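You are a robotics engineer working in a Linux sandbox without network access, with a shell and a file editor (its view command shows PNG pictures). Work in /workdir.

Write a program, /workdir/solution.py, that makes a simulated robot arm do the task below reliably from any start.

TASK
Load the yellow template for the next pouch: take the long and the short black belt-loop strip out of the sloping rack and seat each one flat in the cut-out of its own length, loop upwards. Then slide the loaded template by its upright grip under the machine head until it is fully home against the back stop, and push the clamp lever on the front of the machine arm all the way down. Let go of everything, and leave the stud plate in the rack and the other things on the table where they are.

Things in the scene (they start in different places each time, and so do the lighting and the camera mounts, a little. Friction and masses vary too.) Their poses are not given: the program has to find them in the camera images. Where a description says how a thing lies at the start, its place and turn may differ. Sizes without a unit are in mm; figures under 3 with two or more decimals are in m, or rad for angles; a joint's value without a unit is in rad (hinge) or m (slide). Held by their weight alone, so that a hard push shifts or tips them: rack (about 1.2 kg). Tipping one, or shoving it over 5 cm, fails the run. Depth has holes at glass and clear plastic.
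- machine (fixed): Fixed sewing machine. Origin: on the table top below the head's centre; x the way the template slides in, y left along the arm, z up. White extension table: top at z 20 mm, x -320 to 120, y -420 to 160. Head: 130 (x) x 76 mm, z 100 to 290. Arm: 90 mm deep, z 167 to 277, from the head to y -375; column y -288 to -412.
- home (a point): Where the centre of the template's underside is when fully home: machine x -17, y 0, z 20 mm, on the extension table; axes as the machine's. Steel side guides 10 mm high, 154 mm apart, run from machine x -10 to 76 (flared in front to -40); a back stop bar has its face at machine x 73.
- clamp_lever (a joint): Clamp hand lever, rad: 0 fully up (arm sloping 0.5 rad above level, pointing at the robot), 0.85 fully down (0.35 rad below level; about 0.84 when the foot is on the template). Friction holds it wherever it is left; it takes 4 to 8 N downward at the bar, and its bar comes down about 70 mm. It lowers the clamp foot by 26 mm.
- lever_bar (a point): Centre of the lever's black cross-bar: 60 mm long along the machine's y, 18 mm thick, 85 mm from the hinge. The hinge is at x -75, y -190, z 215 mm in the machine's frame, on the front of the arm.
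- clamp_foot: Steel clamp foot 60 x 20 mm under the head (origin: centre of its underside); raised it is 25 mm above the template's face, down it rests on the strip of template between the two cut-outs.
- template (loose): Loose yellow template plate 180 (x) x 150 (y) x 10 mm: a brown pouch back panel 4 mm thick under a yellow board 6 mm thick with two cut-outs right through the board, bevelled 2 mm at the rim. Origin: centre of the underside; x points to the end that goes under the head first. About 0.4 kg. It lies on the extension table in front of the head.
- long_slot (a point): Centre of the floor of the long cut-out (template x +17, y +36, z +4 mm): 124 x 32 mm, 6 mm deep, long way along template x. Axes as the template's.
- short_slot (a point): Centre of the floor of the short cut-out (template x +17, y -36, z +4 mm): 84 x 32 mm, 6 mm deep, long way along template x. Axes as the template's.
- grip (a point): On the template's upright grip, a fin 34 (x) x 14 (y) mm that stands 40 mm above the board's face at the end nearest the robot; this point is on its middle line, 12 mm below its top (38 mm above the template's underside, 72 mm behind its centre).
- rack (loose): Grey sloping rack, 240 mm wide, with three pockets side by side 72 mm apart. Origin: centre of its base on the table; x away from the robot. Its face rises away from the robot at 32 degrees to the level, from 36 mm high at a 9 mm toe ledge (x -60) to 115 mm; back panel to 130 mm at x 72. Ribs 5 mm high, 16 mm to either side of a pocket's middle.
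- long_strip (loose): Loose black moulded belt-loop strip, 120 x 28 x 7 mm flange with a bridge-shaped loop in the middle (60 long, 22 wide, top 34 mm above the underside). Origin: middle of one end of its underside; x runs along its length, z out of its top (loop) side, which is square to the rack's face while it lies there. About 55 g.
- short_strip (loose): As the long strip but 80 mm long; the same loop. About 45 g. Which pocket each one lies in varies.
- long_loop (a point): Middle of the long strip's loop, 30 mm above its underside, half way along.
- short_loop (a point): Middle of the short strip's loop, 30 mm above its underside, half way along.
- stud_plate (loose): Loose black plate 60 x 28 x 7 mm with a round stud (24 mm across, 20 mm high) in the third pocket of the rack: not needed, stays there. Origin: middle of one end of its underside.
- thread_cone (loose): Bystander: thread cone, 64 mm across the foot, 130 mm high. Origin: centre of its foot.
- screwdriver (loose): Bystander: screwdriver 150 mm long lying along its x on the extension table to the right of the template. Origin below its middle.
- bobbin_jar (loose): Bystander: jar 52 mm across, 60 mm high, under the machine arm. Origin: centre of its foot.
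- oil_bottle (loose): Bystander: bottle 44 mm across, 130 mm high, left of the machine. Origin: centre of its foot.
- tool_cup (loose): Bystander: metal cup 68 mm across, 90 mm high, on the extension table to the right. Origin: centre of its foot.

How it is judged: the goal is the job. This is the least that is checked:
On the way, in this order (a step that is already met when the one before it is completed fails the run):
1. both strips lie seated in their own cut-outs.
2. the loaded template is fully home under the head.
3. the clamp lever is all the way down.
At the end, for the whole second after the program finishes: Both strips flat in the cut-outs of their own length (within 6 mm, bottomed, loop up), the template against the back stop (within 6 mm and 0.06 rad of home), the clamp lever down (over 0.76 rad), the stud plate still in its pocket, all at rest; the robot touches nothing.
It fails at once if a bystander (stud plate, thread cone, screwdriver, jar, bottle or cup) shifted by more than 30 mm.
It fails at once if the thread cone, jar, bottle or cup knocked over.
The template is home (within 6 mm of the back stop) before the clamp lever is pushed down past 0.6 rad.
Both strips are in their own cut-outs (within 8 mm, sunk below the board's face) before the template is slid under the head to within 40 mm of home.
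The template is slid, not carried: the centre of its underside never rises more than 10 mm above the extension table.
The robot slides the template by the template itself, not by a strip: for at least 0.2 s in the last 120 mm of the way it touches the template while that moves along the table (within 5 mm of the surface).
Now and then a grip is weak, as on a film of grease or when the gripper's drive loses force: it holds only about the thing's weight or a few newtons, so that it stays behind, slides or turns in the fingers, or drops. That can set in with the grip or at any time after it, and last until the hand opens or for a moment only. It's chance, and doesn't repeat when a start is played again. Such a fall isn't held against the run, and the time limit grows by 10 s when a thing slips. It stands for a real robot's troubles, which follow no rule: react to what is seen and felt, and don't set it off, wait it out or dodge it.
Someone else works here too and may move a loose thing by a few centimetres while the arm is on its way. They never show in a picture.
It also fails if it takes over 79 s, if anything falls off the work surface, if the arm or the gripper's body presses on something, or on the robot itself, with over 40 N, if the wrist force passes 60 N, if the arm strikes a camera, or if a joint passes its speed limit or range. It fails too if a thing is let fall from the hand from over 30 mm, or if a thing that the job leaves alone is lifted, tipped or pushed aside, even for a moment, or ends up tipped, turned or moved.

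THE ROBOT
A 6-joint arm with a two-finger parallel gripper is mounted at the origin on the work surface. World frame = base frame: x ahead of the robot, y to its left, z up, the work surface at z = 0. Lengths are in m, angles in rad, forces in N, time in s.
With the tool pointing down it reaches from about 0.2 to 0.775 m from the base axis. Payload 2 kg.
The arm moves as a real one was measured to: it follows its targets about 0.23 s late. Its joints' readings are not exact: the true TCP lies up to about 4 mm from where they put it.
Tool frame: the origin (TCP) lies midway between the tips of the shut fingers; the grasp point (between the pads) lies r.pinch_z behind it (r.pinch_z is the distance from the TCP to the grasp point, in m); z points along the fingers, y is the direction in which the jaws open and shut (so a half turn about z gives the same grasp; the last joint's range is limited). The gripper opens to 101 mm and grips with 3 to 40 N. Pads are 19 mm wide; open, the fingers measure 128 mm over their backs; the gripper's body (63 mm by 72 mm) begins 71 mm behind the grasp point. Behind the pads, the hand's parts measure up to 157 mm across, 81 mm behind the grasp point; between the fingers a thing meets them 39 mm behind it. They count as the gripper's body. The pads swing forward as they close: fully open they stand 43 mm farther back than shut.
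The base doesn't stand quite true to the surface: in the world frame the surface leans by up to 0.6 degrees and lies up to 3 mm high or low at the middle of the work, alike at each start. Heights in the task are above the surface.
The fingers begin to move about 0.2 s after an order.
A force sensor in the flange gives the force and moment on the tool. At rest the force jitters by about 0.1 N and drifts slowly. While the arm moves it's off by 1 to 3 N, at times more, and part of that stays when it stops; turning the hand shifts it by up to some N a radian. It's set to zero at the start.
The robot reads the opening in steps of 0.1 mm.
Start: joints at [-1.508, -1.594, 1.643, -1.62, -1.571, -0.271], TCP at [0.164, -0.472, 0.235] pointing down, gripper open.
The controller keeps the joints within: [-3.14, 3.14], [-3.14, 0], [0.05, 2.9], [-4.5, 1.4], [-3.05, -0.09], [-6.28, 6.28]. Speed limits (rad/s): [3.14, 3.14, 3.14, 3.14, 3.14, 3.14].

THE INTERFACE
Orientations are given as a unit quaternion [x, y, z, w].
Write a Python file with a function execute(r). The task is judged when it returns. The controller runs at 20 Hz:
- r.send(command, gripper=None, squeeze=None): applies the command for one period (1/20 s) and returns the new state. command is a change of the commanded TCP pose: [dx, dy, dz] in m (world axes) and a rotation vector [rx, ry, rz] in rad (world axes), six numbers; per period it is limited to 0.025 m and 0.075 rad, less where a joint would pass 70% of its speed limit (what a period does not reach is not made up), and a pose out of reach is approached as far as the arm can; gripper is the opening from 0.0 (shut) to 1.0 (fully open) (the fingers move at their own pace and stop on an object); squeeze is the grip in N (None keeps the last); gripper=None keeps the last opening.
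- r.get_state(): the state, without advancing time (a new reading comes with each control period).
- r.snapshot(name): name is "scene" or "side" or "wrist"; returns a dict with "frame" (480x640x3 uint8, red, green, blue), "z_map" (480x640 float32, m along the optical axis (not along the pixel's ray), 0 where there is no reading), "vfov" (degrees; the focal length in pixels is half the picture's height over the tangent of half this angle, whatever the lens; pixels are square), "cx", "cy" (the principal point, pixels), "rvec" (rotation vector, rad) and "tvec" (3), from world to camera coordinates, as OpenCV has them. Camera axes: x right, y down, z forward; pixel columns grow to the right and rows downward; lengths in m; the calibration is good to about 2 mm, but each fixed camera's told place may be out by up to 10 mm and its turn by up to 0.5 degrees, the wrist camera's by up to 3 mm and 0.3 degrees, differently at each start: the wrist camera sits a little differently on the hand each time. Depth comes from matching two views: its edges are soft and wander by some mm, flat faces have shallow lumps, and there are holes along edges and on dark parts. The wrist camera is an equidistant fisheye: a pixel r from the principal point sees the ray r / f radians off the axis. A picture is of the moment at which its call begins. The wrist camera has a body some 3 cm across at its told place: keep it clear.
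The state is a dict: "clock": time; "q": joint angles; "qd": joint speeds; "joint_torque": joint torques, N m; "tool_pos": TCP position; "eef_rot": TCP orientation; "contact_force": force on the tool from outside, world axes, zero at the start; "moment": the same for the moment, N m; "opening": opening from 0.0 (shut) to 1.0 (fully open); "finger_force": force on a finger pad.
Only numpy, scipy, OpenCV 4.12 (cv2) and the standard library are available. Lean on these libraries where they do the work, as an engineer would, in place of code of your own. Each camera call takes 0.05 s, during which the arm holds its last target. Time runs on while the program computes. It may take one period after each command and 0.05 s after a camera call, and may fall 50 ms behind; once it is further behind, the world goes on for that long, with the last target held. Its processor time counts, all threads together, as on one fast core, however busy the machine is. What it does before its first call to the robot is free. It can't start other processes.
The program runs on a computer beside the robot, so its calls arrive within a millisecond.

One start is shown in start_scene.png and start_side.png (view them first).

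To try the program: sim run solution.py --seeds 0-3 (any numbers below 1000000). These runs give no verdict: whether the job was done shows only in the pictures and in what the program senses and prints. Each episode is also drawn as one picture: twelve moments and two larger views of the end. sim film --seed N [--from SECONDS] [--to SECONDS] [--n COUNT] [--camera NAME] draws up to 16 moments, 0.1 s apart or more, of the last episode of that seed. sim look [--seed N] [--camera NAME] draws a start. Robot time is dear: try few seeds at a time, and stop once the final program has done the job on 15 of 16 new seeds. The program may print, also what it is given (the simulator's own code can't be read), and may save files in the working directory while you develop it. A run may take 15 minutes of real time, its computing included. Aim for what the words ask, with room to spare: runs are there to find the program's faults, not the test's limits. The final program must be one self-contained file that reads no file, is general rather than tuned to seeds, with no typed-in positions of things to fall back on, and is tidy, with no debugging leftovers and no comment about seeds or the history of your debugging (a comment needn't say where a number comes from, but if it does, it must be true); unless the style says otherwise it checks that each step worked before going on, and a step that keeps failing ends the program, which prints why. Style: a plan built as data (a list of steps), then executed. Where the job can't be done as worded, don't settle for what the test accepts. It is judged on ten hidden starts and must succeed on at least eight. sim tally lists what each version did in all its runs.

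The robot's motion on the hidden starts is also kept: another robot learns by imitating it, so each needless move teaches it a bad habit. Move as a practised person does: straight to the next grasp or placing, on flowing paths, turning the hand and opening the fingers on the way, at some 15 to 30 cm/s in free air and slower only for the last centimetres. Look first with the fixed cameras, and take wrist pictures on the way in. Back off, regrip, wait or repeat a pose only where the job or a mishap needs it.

View /workdir/start_scene.png

View /workdir/start_side.png

```bash
cd /workdir; ls -la; sim --help; sim run --help; sim film --help; sim look --help; nproc; python3 -c "import cv2,scipy,numpy;print(cv2.__version__,scipy.__version__,numpy.__version__)"; python3 -c "import matplotlib"
```

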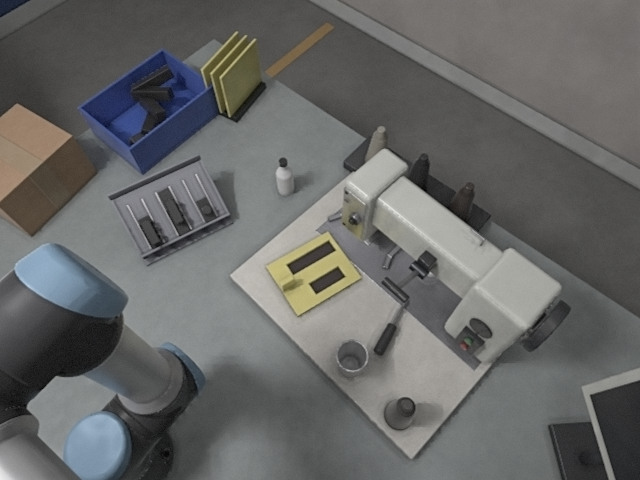

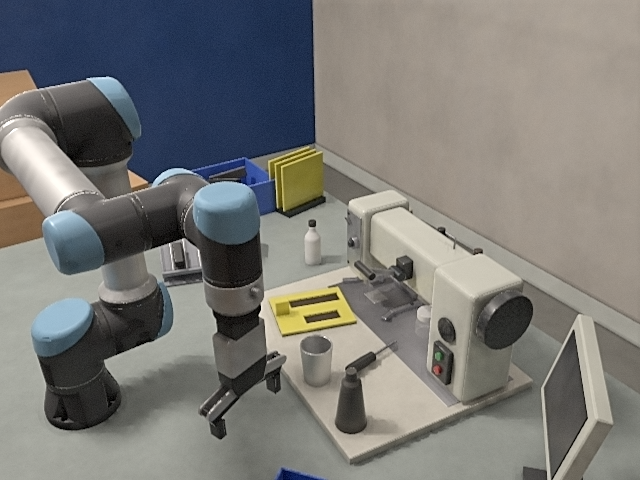

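```text
total 828
drwxr-xr-x  3 agent agent   4096 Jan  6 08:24 .
drwxr-xr-x 23 root  root    4096 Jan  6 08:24 ..
drwxr-xr-x  2 agent agent   4096 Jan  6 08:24 pics
-rw-r--r--  1 agent agent 405188 Jan  1  1970 start_scene.png
-rw-r--r--  1 agent agent 426790 Jan  1  1970 start_side.png
usage: sim [-h] {run,look,film,tally} ...

positional arguments:
  {run,look,film,tally}

options:
  -h, --help            show this help message and exit
usage: sim run [-h] [--seeds SEEDS] [--film] program

positional arguments:
  program

options:
  -h, --help     show this help message and exit
  --seeds SEEDS
  --film
usage: sim film [-h] [--seed SEED] [--from START] [--to STOP] [--n N]
                [--camera CAMERA]

options:
  -h, --help       show this help message and exit
  --seed SEED
  --from START
  --to STOP
  --n N
  --camera CAMERA
usage: sim look [-h] [--seed SEED] [--camera CAMERA]

options:
  -h, --help       show this help message and exit
  --seed SEED
  --camera CAMERA
4
4.12.0 1.16.1 2.3.5
Traceback (most recent call last):
  File "<string>", line 1, in <module>
    import matplotlib
ModuleNotFoundError: No module named 'matplotlib'
```

```bash
cd /workdir; mkdir -p dev data; cat > dev/cap.py <<'E'
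import numpy as np, pickle, time, os
def execute(r):
    d={n:r.snapshot(n) for n in ("scene","side","wrist")}
    d['state']=r.get_state(); d['pinch']=r.pinch_z
    print(d['state'], r.pinch_z, [a for a in dir(r) if not a.startswith('_')])
    for n in ("scene","side","wrist"):
        print(n,{k:v for k,v in d[n].items() if k not in('frame','z_map')})
    k=len([f for f in os.listdir('/workdir/data') if f.startswith('s')])
    pickle.dump(d,open(f'/workdir/data/s{k}.pkl','wb'))
E
time sim run dev/cap.py --seeds 0-0; ls data pics
```

```text
seed 0: ran (1.45 s)
  peaks (forces smoothed over 0.04 s; joint_speed as a share of its limit): {'wrist_N': 0.02, 'joint_speed': 0.0}
  printed:
    {'clock': 0.15, 'q': array([-1.508304, -1.5939  ,  1.6434  , -1.6203  , -1.5708  , -0.271296]), 'qd': array([-0.00035788,  0.00011803,  0.00062499,  0.00063869, -0.00085456,
            0.00027594]), 'joint_torque': array([ 1.73321912e-03, -2.14158934e+01, -2.24935313e+01, -2.40314194e+00,
            1.85246363e-03, -3.40566641e-02]), 'tool_pos': array([ 0.16382035, -0.47239415,  0.23499387]), 'eef_rot': array([ 8.14746774e-01, -5.79816949e-01, -2.70675584e-07,  2.58320588e-06]), 'contact_force': array([-0.03448639,  0.12801125, -0.09105587]), 'moment': array([ 0.00149757, -0.00622449,  0.0028183 ]), 'finger_force': 0.0, 'opening': 1.0003174603174603} 0.015 ['Unreachable', 'get_state', 'pinch_z', 'send', 'snapshot']
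    scene {'vfov': 52.05153939431896, 'cx': 319.03613338043726, 'cy': 240.773535727272, 'rvec': array([ 2.42835182, -1.17743051,  0.28604832]), 'tvec': array([-0.36953052,  0.45760648,  1.06305922])}
    side {'vfov': 40.19308864260223, 'cx': 312.6631063174418, 'cy': 252.9657661787661, 'rvec': array([ 2.04754295, -0.57731974,  0.34468274]), 'tvec': array([-0.51533533,  0.27765157,  1.35046663])}
    wrist {'vfov': 64.57584314986862, 'cx': 316.3430690573873, 'cy': 237.18379401730195, 'rvec': array([-0.49852458,  2.9720969 ,  0.60760677]), 'tvec': array([0.02095779, 0.37999777, 0.60702182])}
1 run
data:
s0.pkl

pics:

real	0m5.870s
user	0m0.043s
sys	0m0.004s
```

```bash
cd /workdir; sim run dev/cap.py --seeds 1-7 | grep -c ran; ls data pics; cat > dev/v.py <<'E'
import pickle,numpy as np,cv2
from scipy.spatial.transform import Rotation as R
ims=[]
for k in range(8):
    d=pickle.load(open(f'data/s{k}.pkl','rb'))
    ims.append(d['scene']['frame'][:,:,::-1])
    for n in ('scene','side','wrist'):
        Rm=R.from_rotvec(d[n]['rvec']).as_matrix(); c=-Rm.T@d[n]['tvec']
        if n=='wrist':
            T=R.from_quat(d['state']['eef_rot']).as_matrix()
            print(n,(T.T@(c-d['state']['tool_pos'])).round(4),(T.T@Rm.T).round(3).tolist(), d[n]['vfov'])
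        else: print(n,c.round(3))
cv2.imwrite('pics/all.png',np.vstack([np.hstack(ims[i*3:i*3+3]) for i in range(2)]))
d=pickle.load(open(f'data/s0.pkl','rb'))
rows=[]
for n in ('scene','side','wrist'):
    z=d[n]['z_map']; lo,hi=np.percentile(z[z>0],[2,85]); c=cv2.applyColorMap(np.clip((z-lo)/(hi-lo)*255,0,255).astype(np.uint8),cv2.COLORMAP_TURBO); c[z==0]=0
    rows.append(np.vstack([d[n]['frame'][:,:,::-1],c]))
cv2.imwrite('pics/d.png',np.hstack(rows))
E
python3 dev/v.py
```

View /workdir/pics/all.png

View /workdir/pics/d.png

```text
7
data:
s0.pkl
s1.pkl
s2.pkl
s3.pkl
s4.pkl
s5.pkl
s6.pkl
s7.pkl

pics:
scene [ 0.165 -0.34   1.155]
side [-0.11  -1.13   0.936]
wrist [ 0.0878 -0.0207 -0.1741] [[-0.001, -0.92, -0.393], [1.0, -0.002, 0.0], [-0.001, -0.393, 0.92]] 64.57584314986862
scene [ 0.184 -0.345  1.138]
side [-0.131 -1.103  0.939]
wrist [ 0.0879 -0.0207 -0.1741] [[-0.001, -0.92, -0.393], [1.0, -0.002, 0.0], [-0.001, -0.393, 0.92]] 64.57584314986862
scene [ 0.183 -0.329  1.136]
side [-0.113 -1.11   0.975]
wrist [ 0.0879 -0.0206 -0.1741] [[-0.001, -0.92, -0.393], [1.0, -0.002, 0.0], [-0.001, -0.393, 0.92]] 64.57584314986862
scene [ 0.171 -0.363  1.114]
side [-0.111 -1.116  0.952]
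wrist [ 0.0878 -0.0207 -0.1741] [[-0.001, -0.92, -0.393], [1.0, -0.002, 0.0], [-0.001, -0.393, 0.92]] 64.57584314986862
scene [ 0.18  -0.321  1.142]
side [-0.096 -1.146  0.967]
wrist [ 0.0878 -0.0207 -0.1741] [[-0.001, -0.92, -0.393], [1.0, -0.002, 0.0], [-0.001, -0.393, 0.92]] 64.57584314986862
scene [ 0.174 -0.35   1.14 ]
side [-0.131 -1.119  0.958]
wrist [ 0.0879 -0.0206 -0.1741] [[-0.001, -0.92, -0.393], [1.0, -0.002, 0.0], [-0.001, -0.393, 0.92]] 64.57584314986862
scene [ 0.168 -0.344  1.147]
side [-0.112 -1.125  0.953]
wrist [ 0.0878 -0.0207 -0.1741] [[-0.001, -0.92, -0.393], [1.0, -0.002, 0.0], [-0.001, -0.393, 0.92]] 64.57584314986862
scene [ 0.157 -0.352  1.114]
side [-0.129 -1.132  0.958]
wrist [ 0.0878 -0.0207 -0.1741] [[-0.001, -0.92, -0.393], [1.0, -0.002, 0.0], [-0.001, -0.393, 0.92]] 64.57584314986862
```

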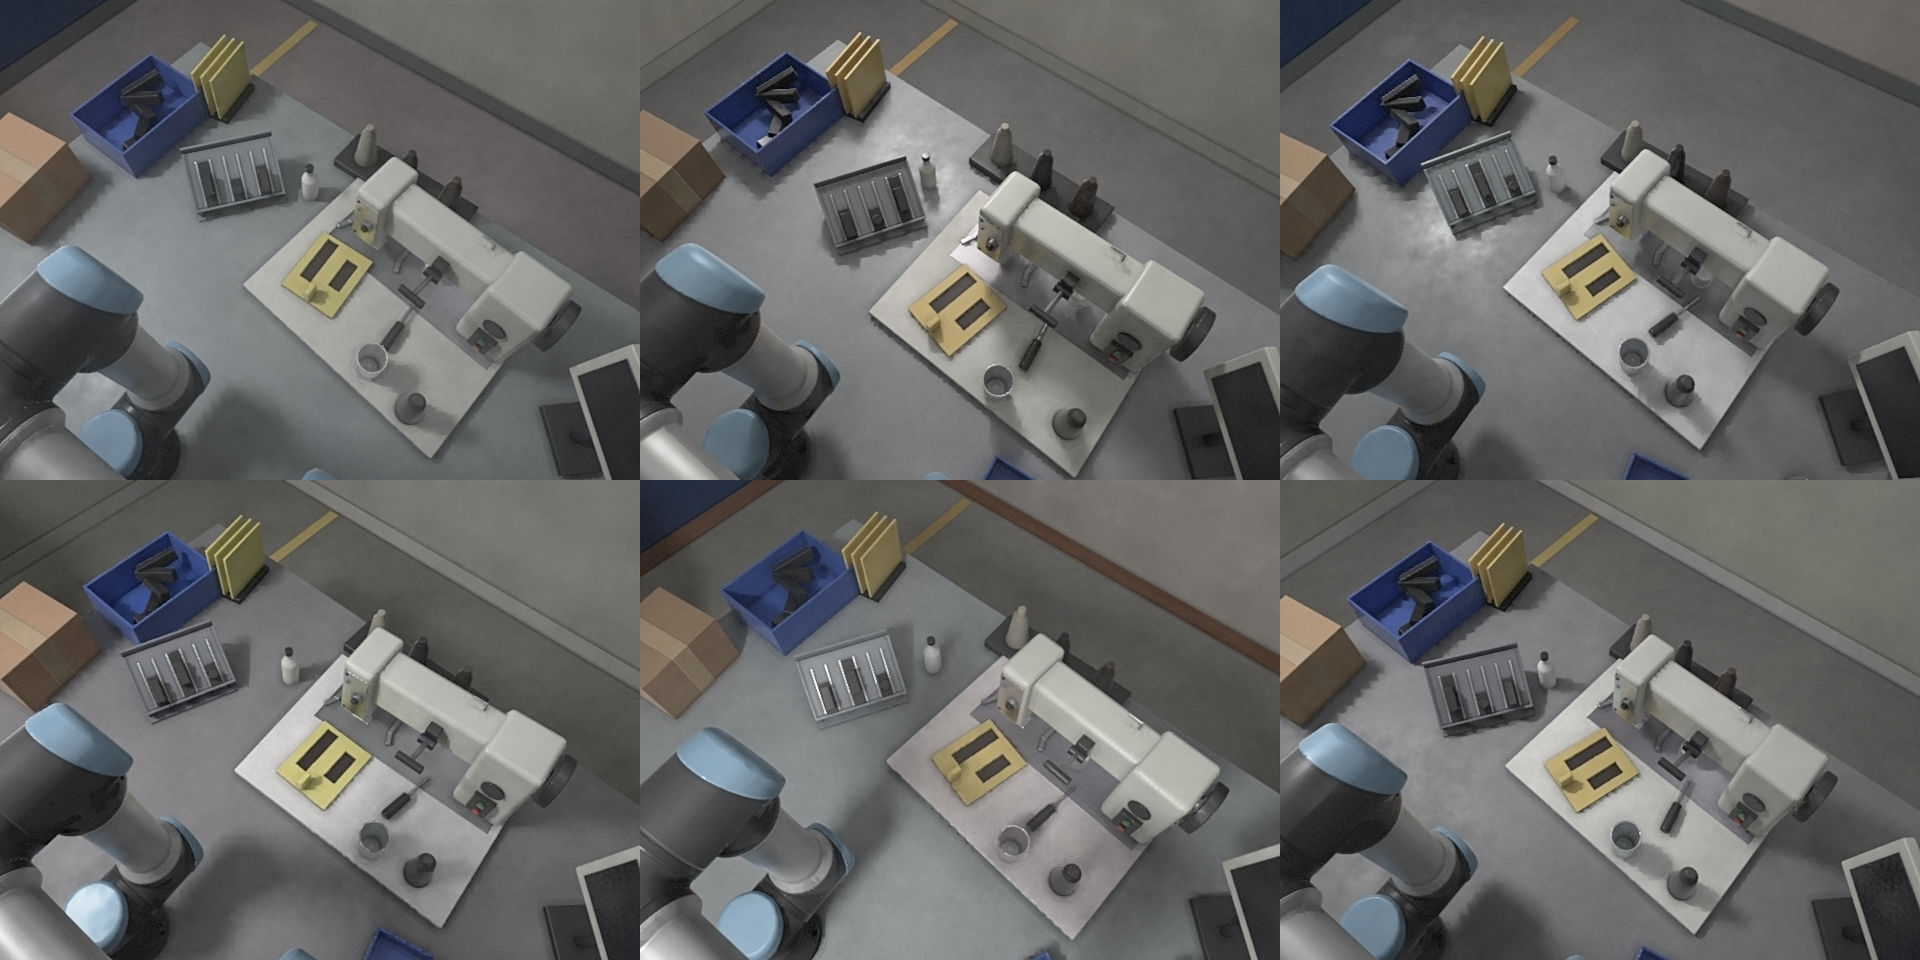

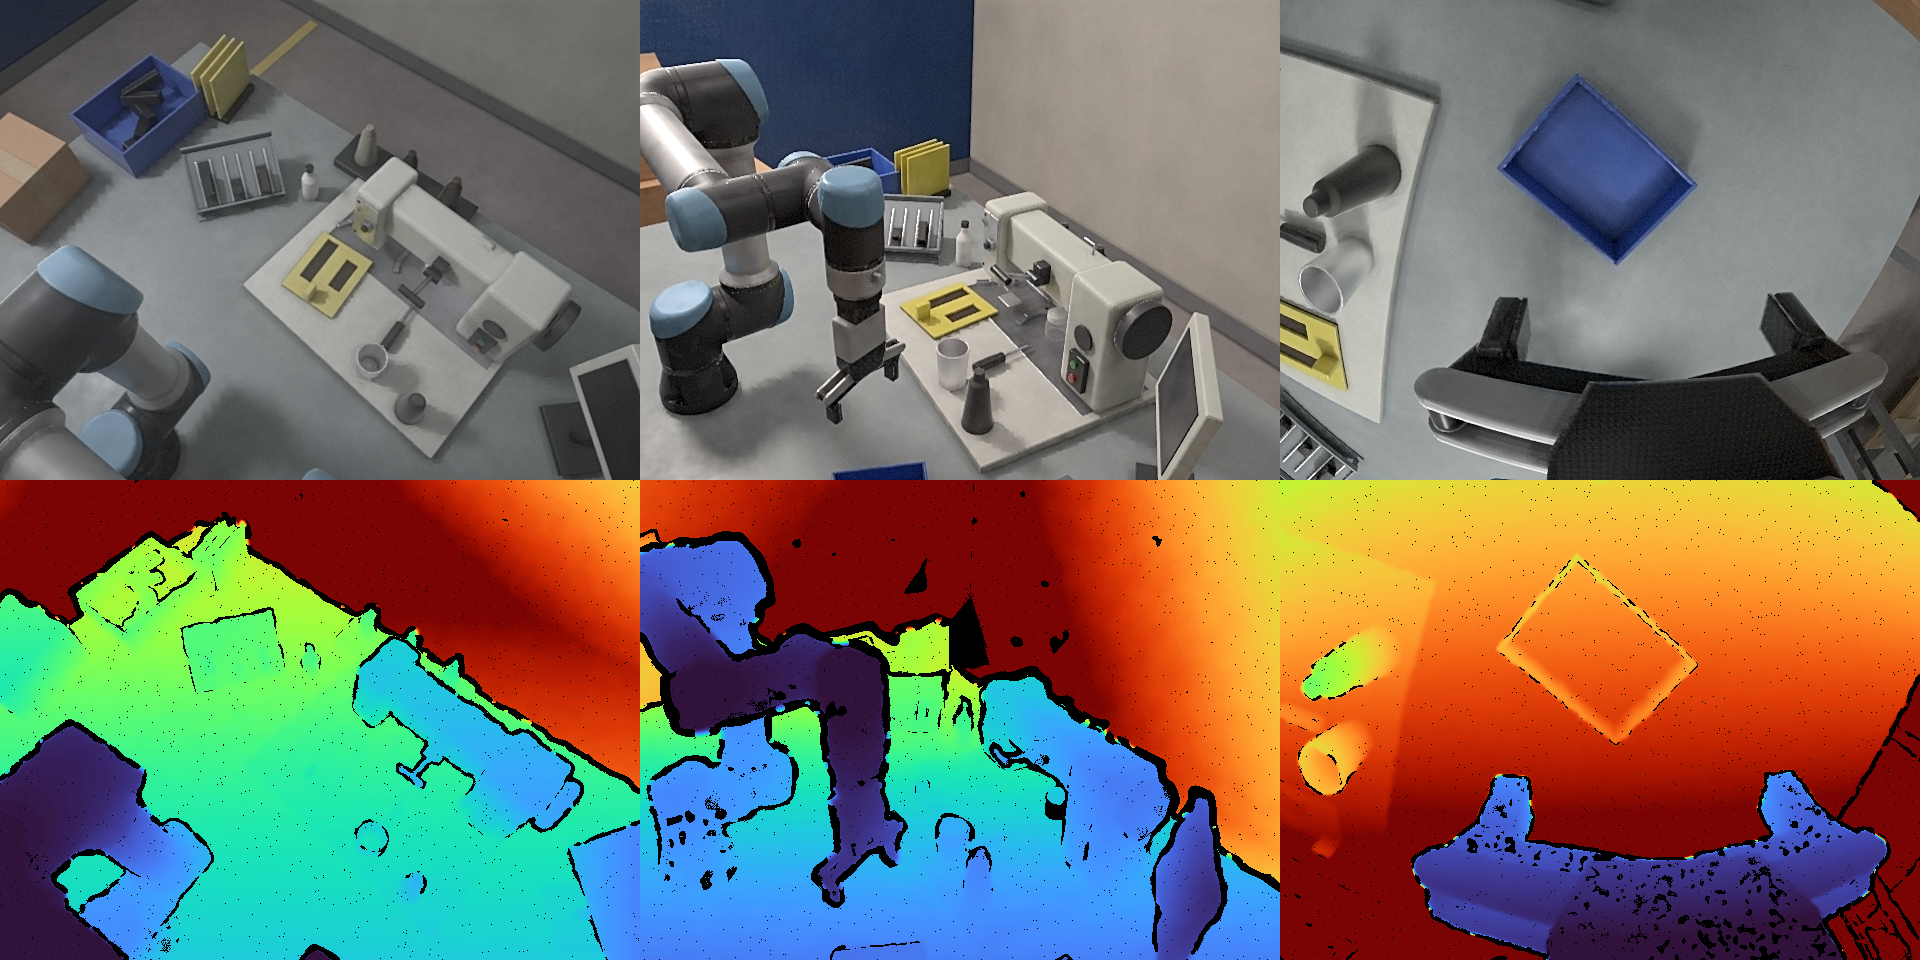

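```bash
cd /workdir; cat > dev/u.py <<'E'
import pickle,numpy as np,cv2
from scipy.spatial.transform import Rotation as R
def rays(s,fish):
    f=240/np.tan(np.radians(s['vfov'])/2)
    u,v=np.meshgrid((np.arange(640)-s['cx'])/f,(np.arange(480)-s['cy'])/f)
    if fish:
        r=np.hypot(u,v)+1e-9; k=np.tan(r)/r; u=u*k; v=v*k
    return np.dstack([u,v,np.ones_like(u)])
def cloud(s,fish=False):
    Rm=R.from_rotvec(s['rvec']).as_matrix()
    return (rays(s,fish)*s['z_map'][...,None]-s['tvec'])@Rm
def top(s,fish,x0,x1,y0,y1,res,zlo=-0.01,zhi=0.15,dil=3):
    P=cloud(s,fish); m=s['z_map']>0; p=P[m]; c=s['frame'][m][:,::-1]
    o=np.argsort(p[:,2]); p=p[o]; c=c[o]
    H=int((x1-x0)/res);W=int((y1-y0)/res)
    i=((x1-p[:,0])/res).astype(int); j=((y1-p[:,1])/res).astype(int)
    im=np.zeros((H,W,3),np.uint8); h=np.zeros((H,W,3),np.uint8)
    hc=cv2.applyColorMap(np.clip((p[:,2]-zlo)/(zhi-zlo)*255,0,255).astype(np.uint8)[:,None],cv2.COLORMAP_TURBO)[:,0]
    I=(i[:,None]+np.repeat(np.arange(dil),dil)).ravel();J=(j[:,None]+np.tile(np.arange(dil),dil)).ravel()
    k=(I>=0)&(I<H)&(J>=0)&(J<W)
    im[I[k],J[k]]=np.repeat(c,dil*dil,0)[k]; h[I[k],J[k]]=np.repeat(hc,dil*dil,0)[k]
    return im,h
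E
cat > dev/v2.py <<'E'
from u import *
d=pickle.load(open('data/s0.pkl','rb'))
a,b=top(d['scene'],False,0,1.0,-0.6,0.7,0.0014,zhi=0.3)
for im in (a,b):
  for x in np.arange(0,1,.1): cv2.putText(im,f'{x:.1f}',(0,int((1-x)/.0014)),0,.4,(255,255,255))
  for y in np.arange(-.6,.7,.1): cv2.putText(im,f'|{y:.1f}',(int((.7-y)/.0014),10),0,.4,(255,255,255))
cv2.imwrite('pics/t.png',np.hstack([a,b]))
f=d['scene']['frame'][:,:,::-1]; g=d['side']['frame'][:,:,::-1]
cv2.imwrite('pics/z.png',np.vstack([cv2.resize(f[120:340,170:480],None,fx=4,fy=4,interpolation=cv2.INTER_CUBIC),cv2.resize(g[180:400,230:540],None,fx=4,fy=4,interpolation=cv2.INTER_CUBIC)]))
E
python3 dev/v2.py
```

View /workdir/pics/t.png

View /workdir/pics/z.png

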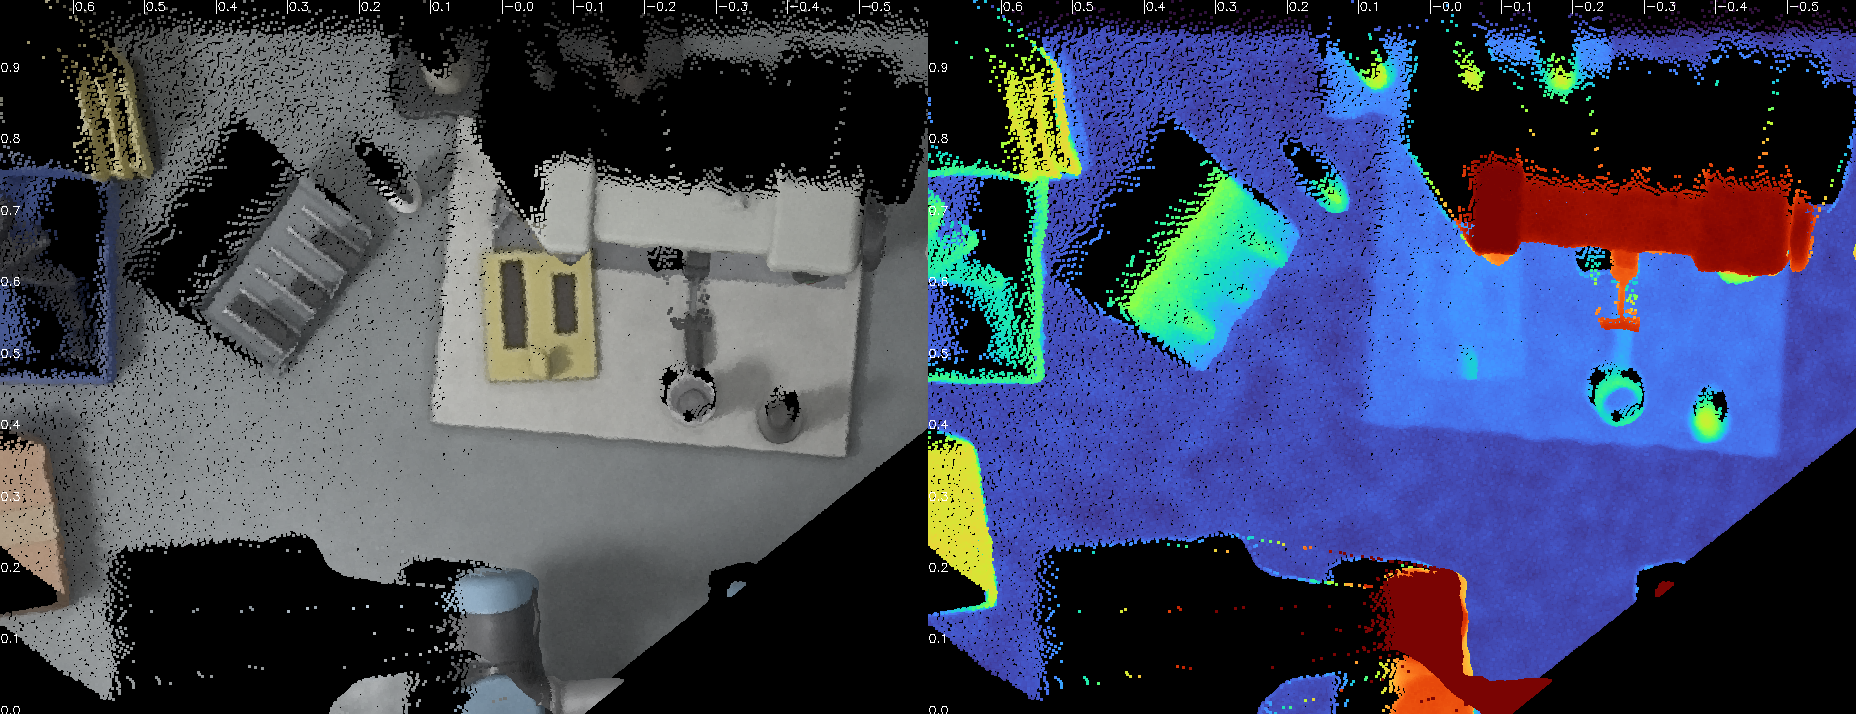

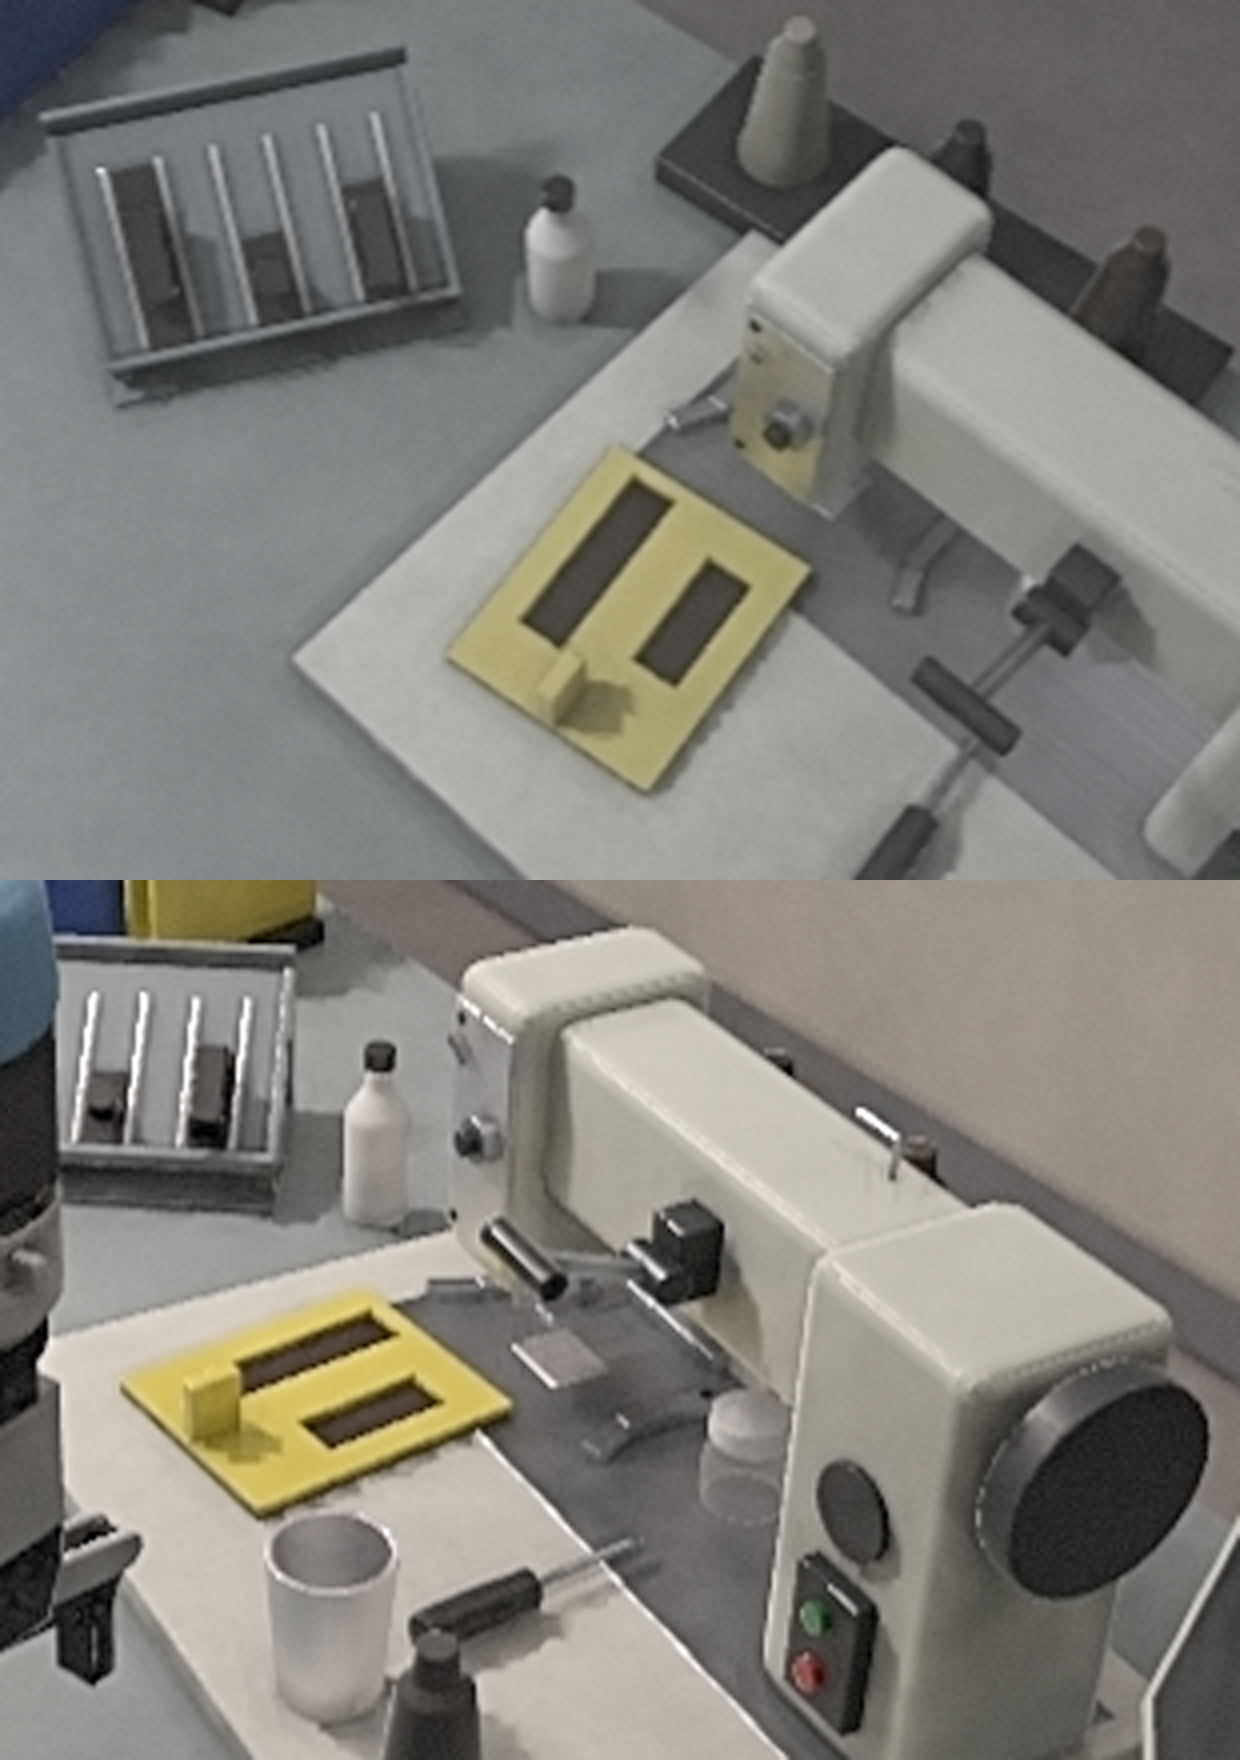

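```bash
cd /workdir; cat > dev/v3.py <<'E'
from u import *
import time
from scipy import ndimage
out=[]
for k in range(8):
    d=pickle.load(open(f'data/s{k}.pkl','rb')); s=d['scene']
    P=cloud(s); ok=s['z_map']>0
    m=ok&(np.abs(P[...,2])<0.016)&(P[...,0]>0.1)&(P[...,0]<0.9)&(np.abs(P[...,1])<0.6)
    p=P[m]; A=np.c_[p[:,:2],np.ones(len(p))]; w=np.abs(p[:,2]-np.median(p[:,2]))<0.008
    for t in (.006,.004,.003):
        c=np.linalg.lstsq(A[w],p[w,2],rcond=None)[0]; w=np.abs(A@c-p[:,2])<t
    print(c.round(4), (c@[.55,0,1]).round(4), np.std((A@c-p[:,2])[w]))
    h=P[...,2]-P[...,:2]@c[:2]-c[2]
    W=cv2.GaussianBlur(ok.astype(np.float32),(0,0),2.0)
    S=cv2.GaussianBlur((P*ok[...,None]).astype(np.float32),(0,0),2.0)/np.maximum(W,1e-3)[...,None]
    n=np.cross(np.gradient(S,axis=0),np.gradient(S,axis=1)); n/=np.linalg.norm(n,axis=2,keepdims=True)+1e-12
    sl=np.degrees(np.arccos(np.abs(n[...,2])))
    im=s['frame'][:,:,::-1].copy()
    im[ok&(np.abs(sl-32)<12)&(h>0.03)&(h<0.125)]=(0,0,255)
    im[ok&(np.abs(h-0.02)<0.007)]=(0,255,0)
    hsv=cv2.cvtColor(s['frame'],cv2.COLOR_RGB2HSV)
    y=(hsv[...,0]>15)&(hsv[...,0]<36)&(hsv[...,1]>80)&(np.abs(h-.03)<.012)
    print('  ',np.median(hsv[y],0))
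    im[y]=(255,0,0)
    out.append(im)
cv2.imwrite('pics/all.png',np.vstack([np.hstack(out[i*3:i*3+3]) for i in range(2)]))
E
python3 dev/v3.py
```

View /workdir/pics/all.png

```text
[0.0014 0.0014 0.0119] 0.0127 0.001597224518268444
   [ 26.  87. 172.]
[ 0.0088 -0.0061 -0.0054] -0.0005 0.001612690855950763
   [ 21.  93. 183.]
[ 0.007   0.0038 -0.0072] -0.0034 0.0016081851626098406
   [ 23.  94. 181.]
[ 0.0086 -0.0012 -0.0105] -0.0058 0.0016036339224932985
   [ 27.  92. 195.]
[ 0.0004 -0.0028  0.0125] 0.0128 0.0015523167691624017
   [ 22.  93. 163.]
[ 0.0044 -0.0077 -0.0008] 0.0017 0.0016155375354414408
   [ 22.  96. 178.]
[ 0.0088 -0.001   0.0061] 0.0109 0.001606501216819497
   [ 24.  91. 146.]
[ 0.0025 -0.0016 -0.0005] 0.0009 0.0016021622673615267
   [ 24.  86. 164.]
```

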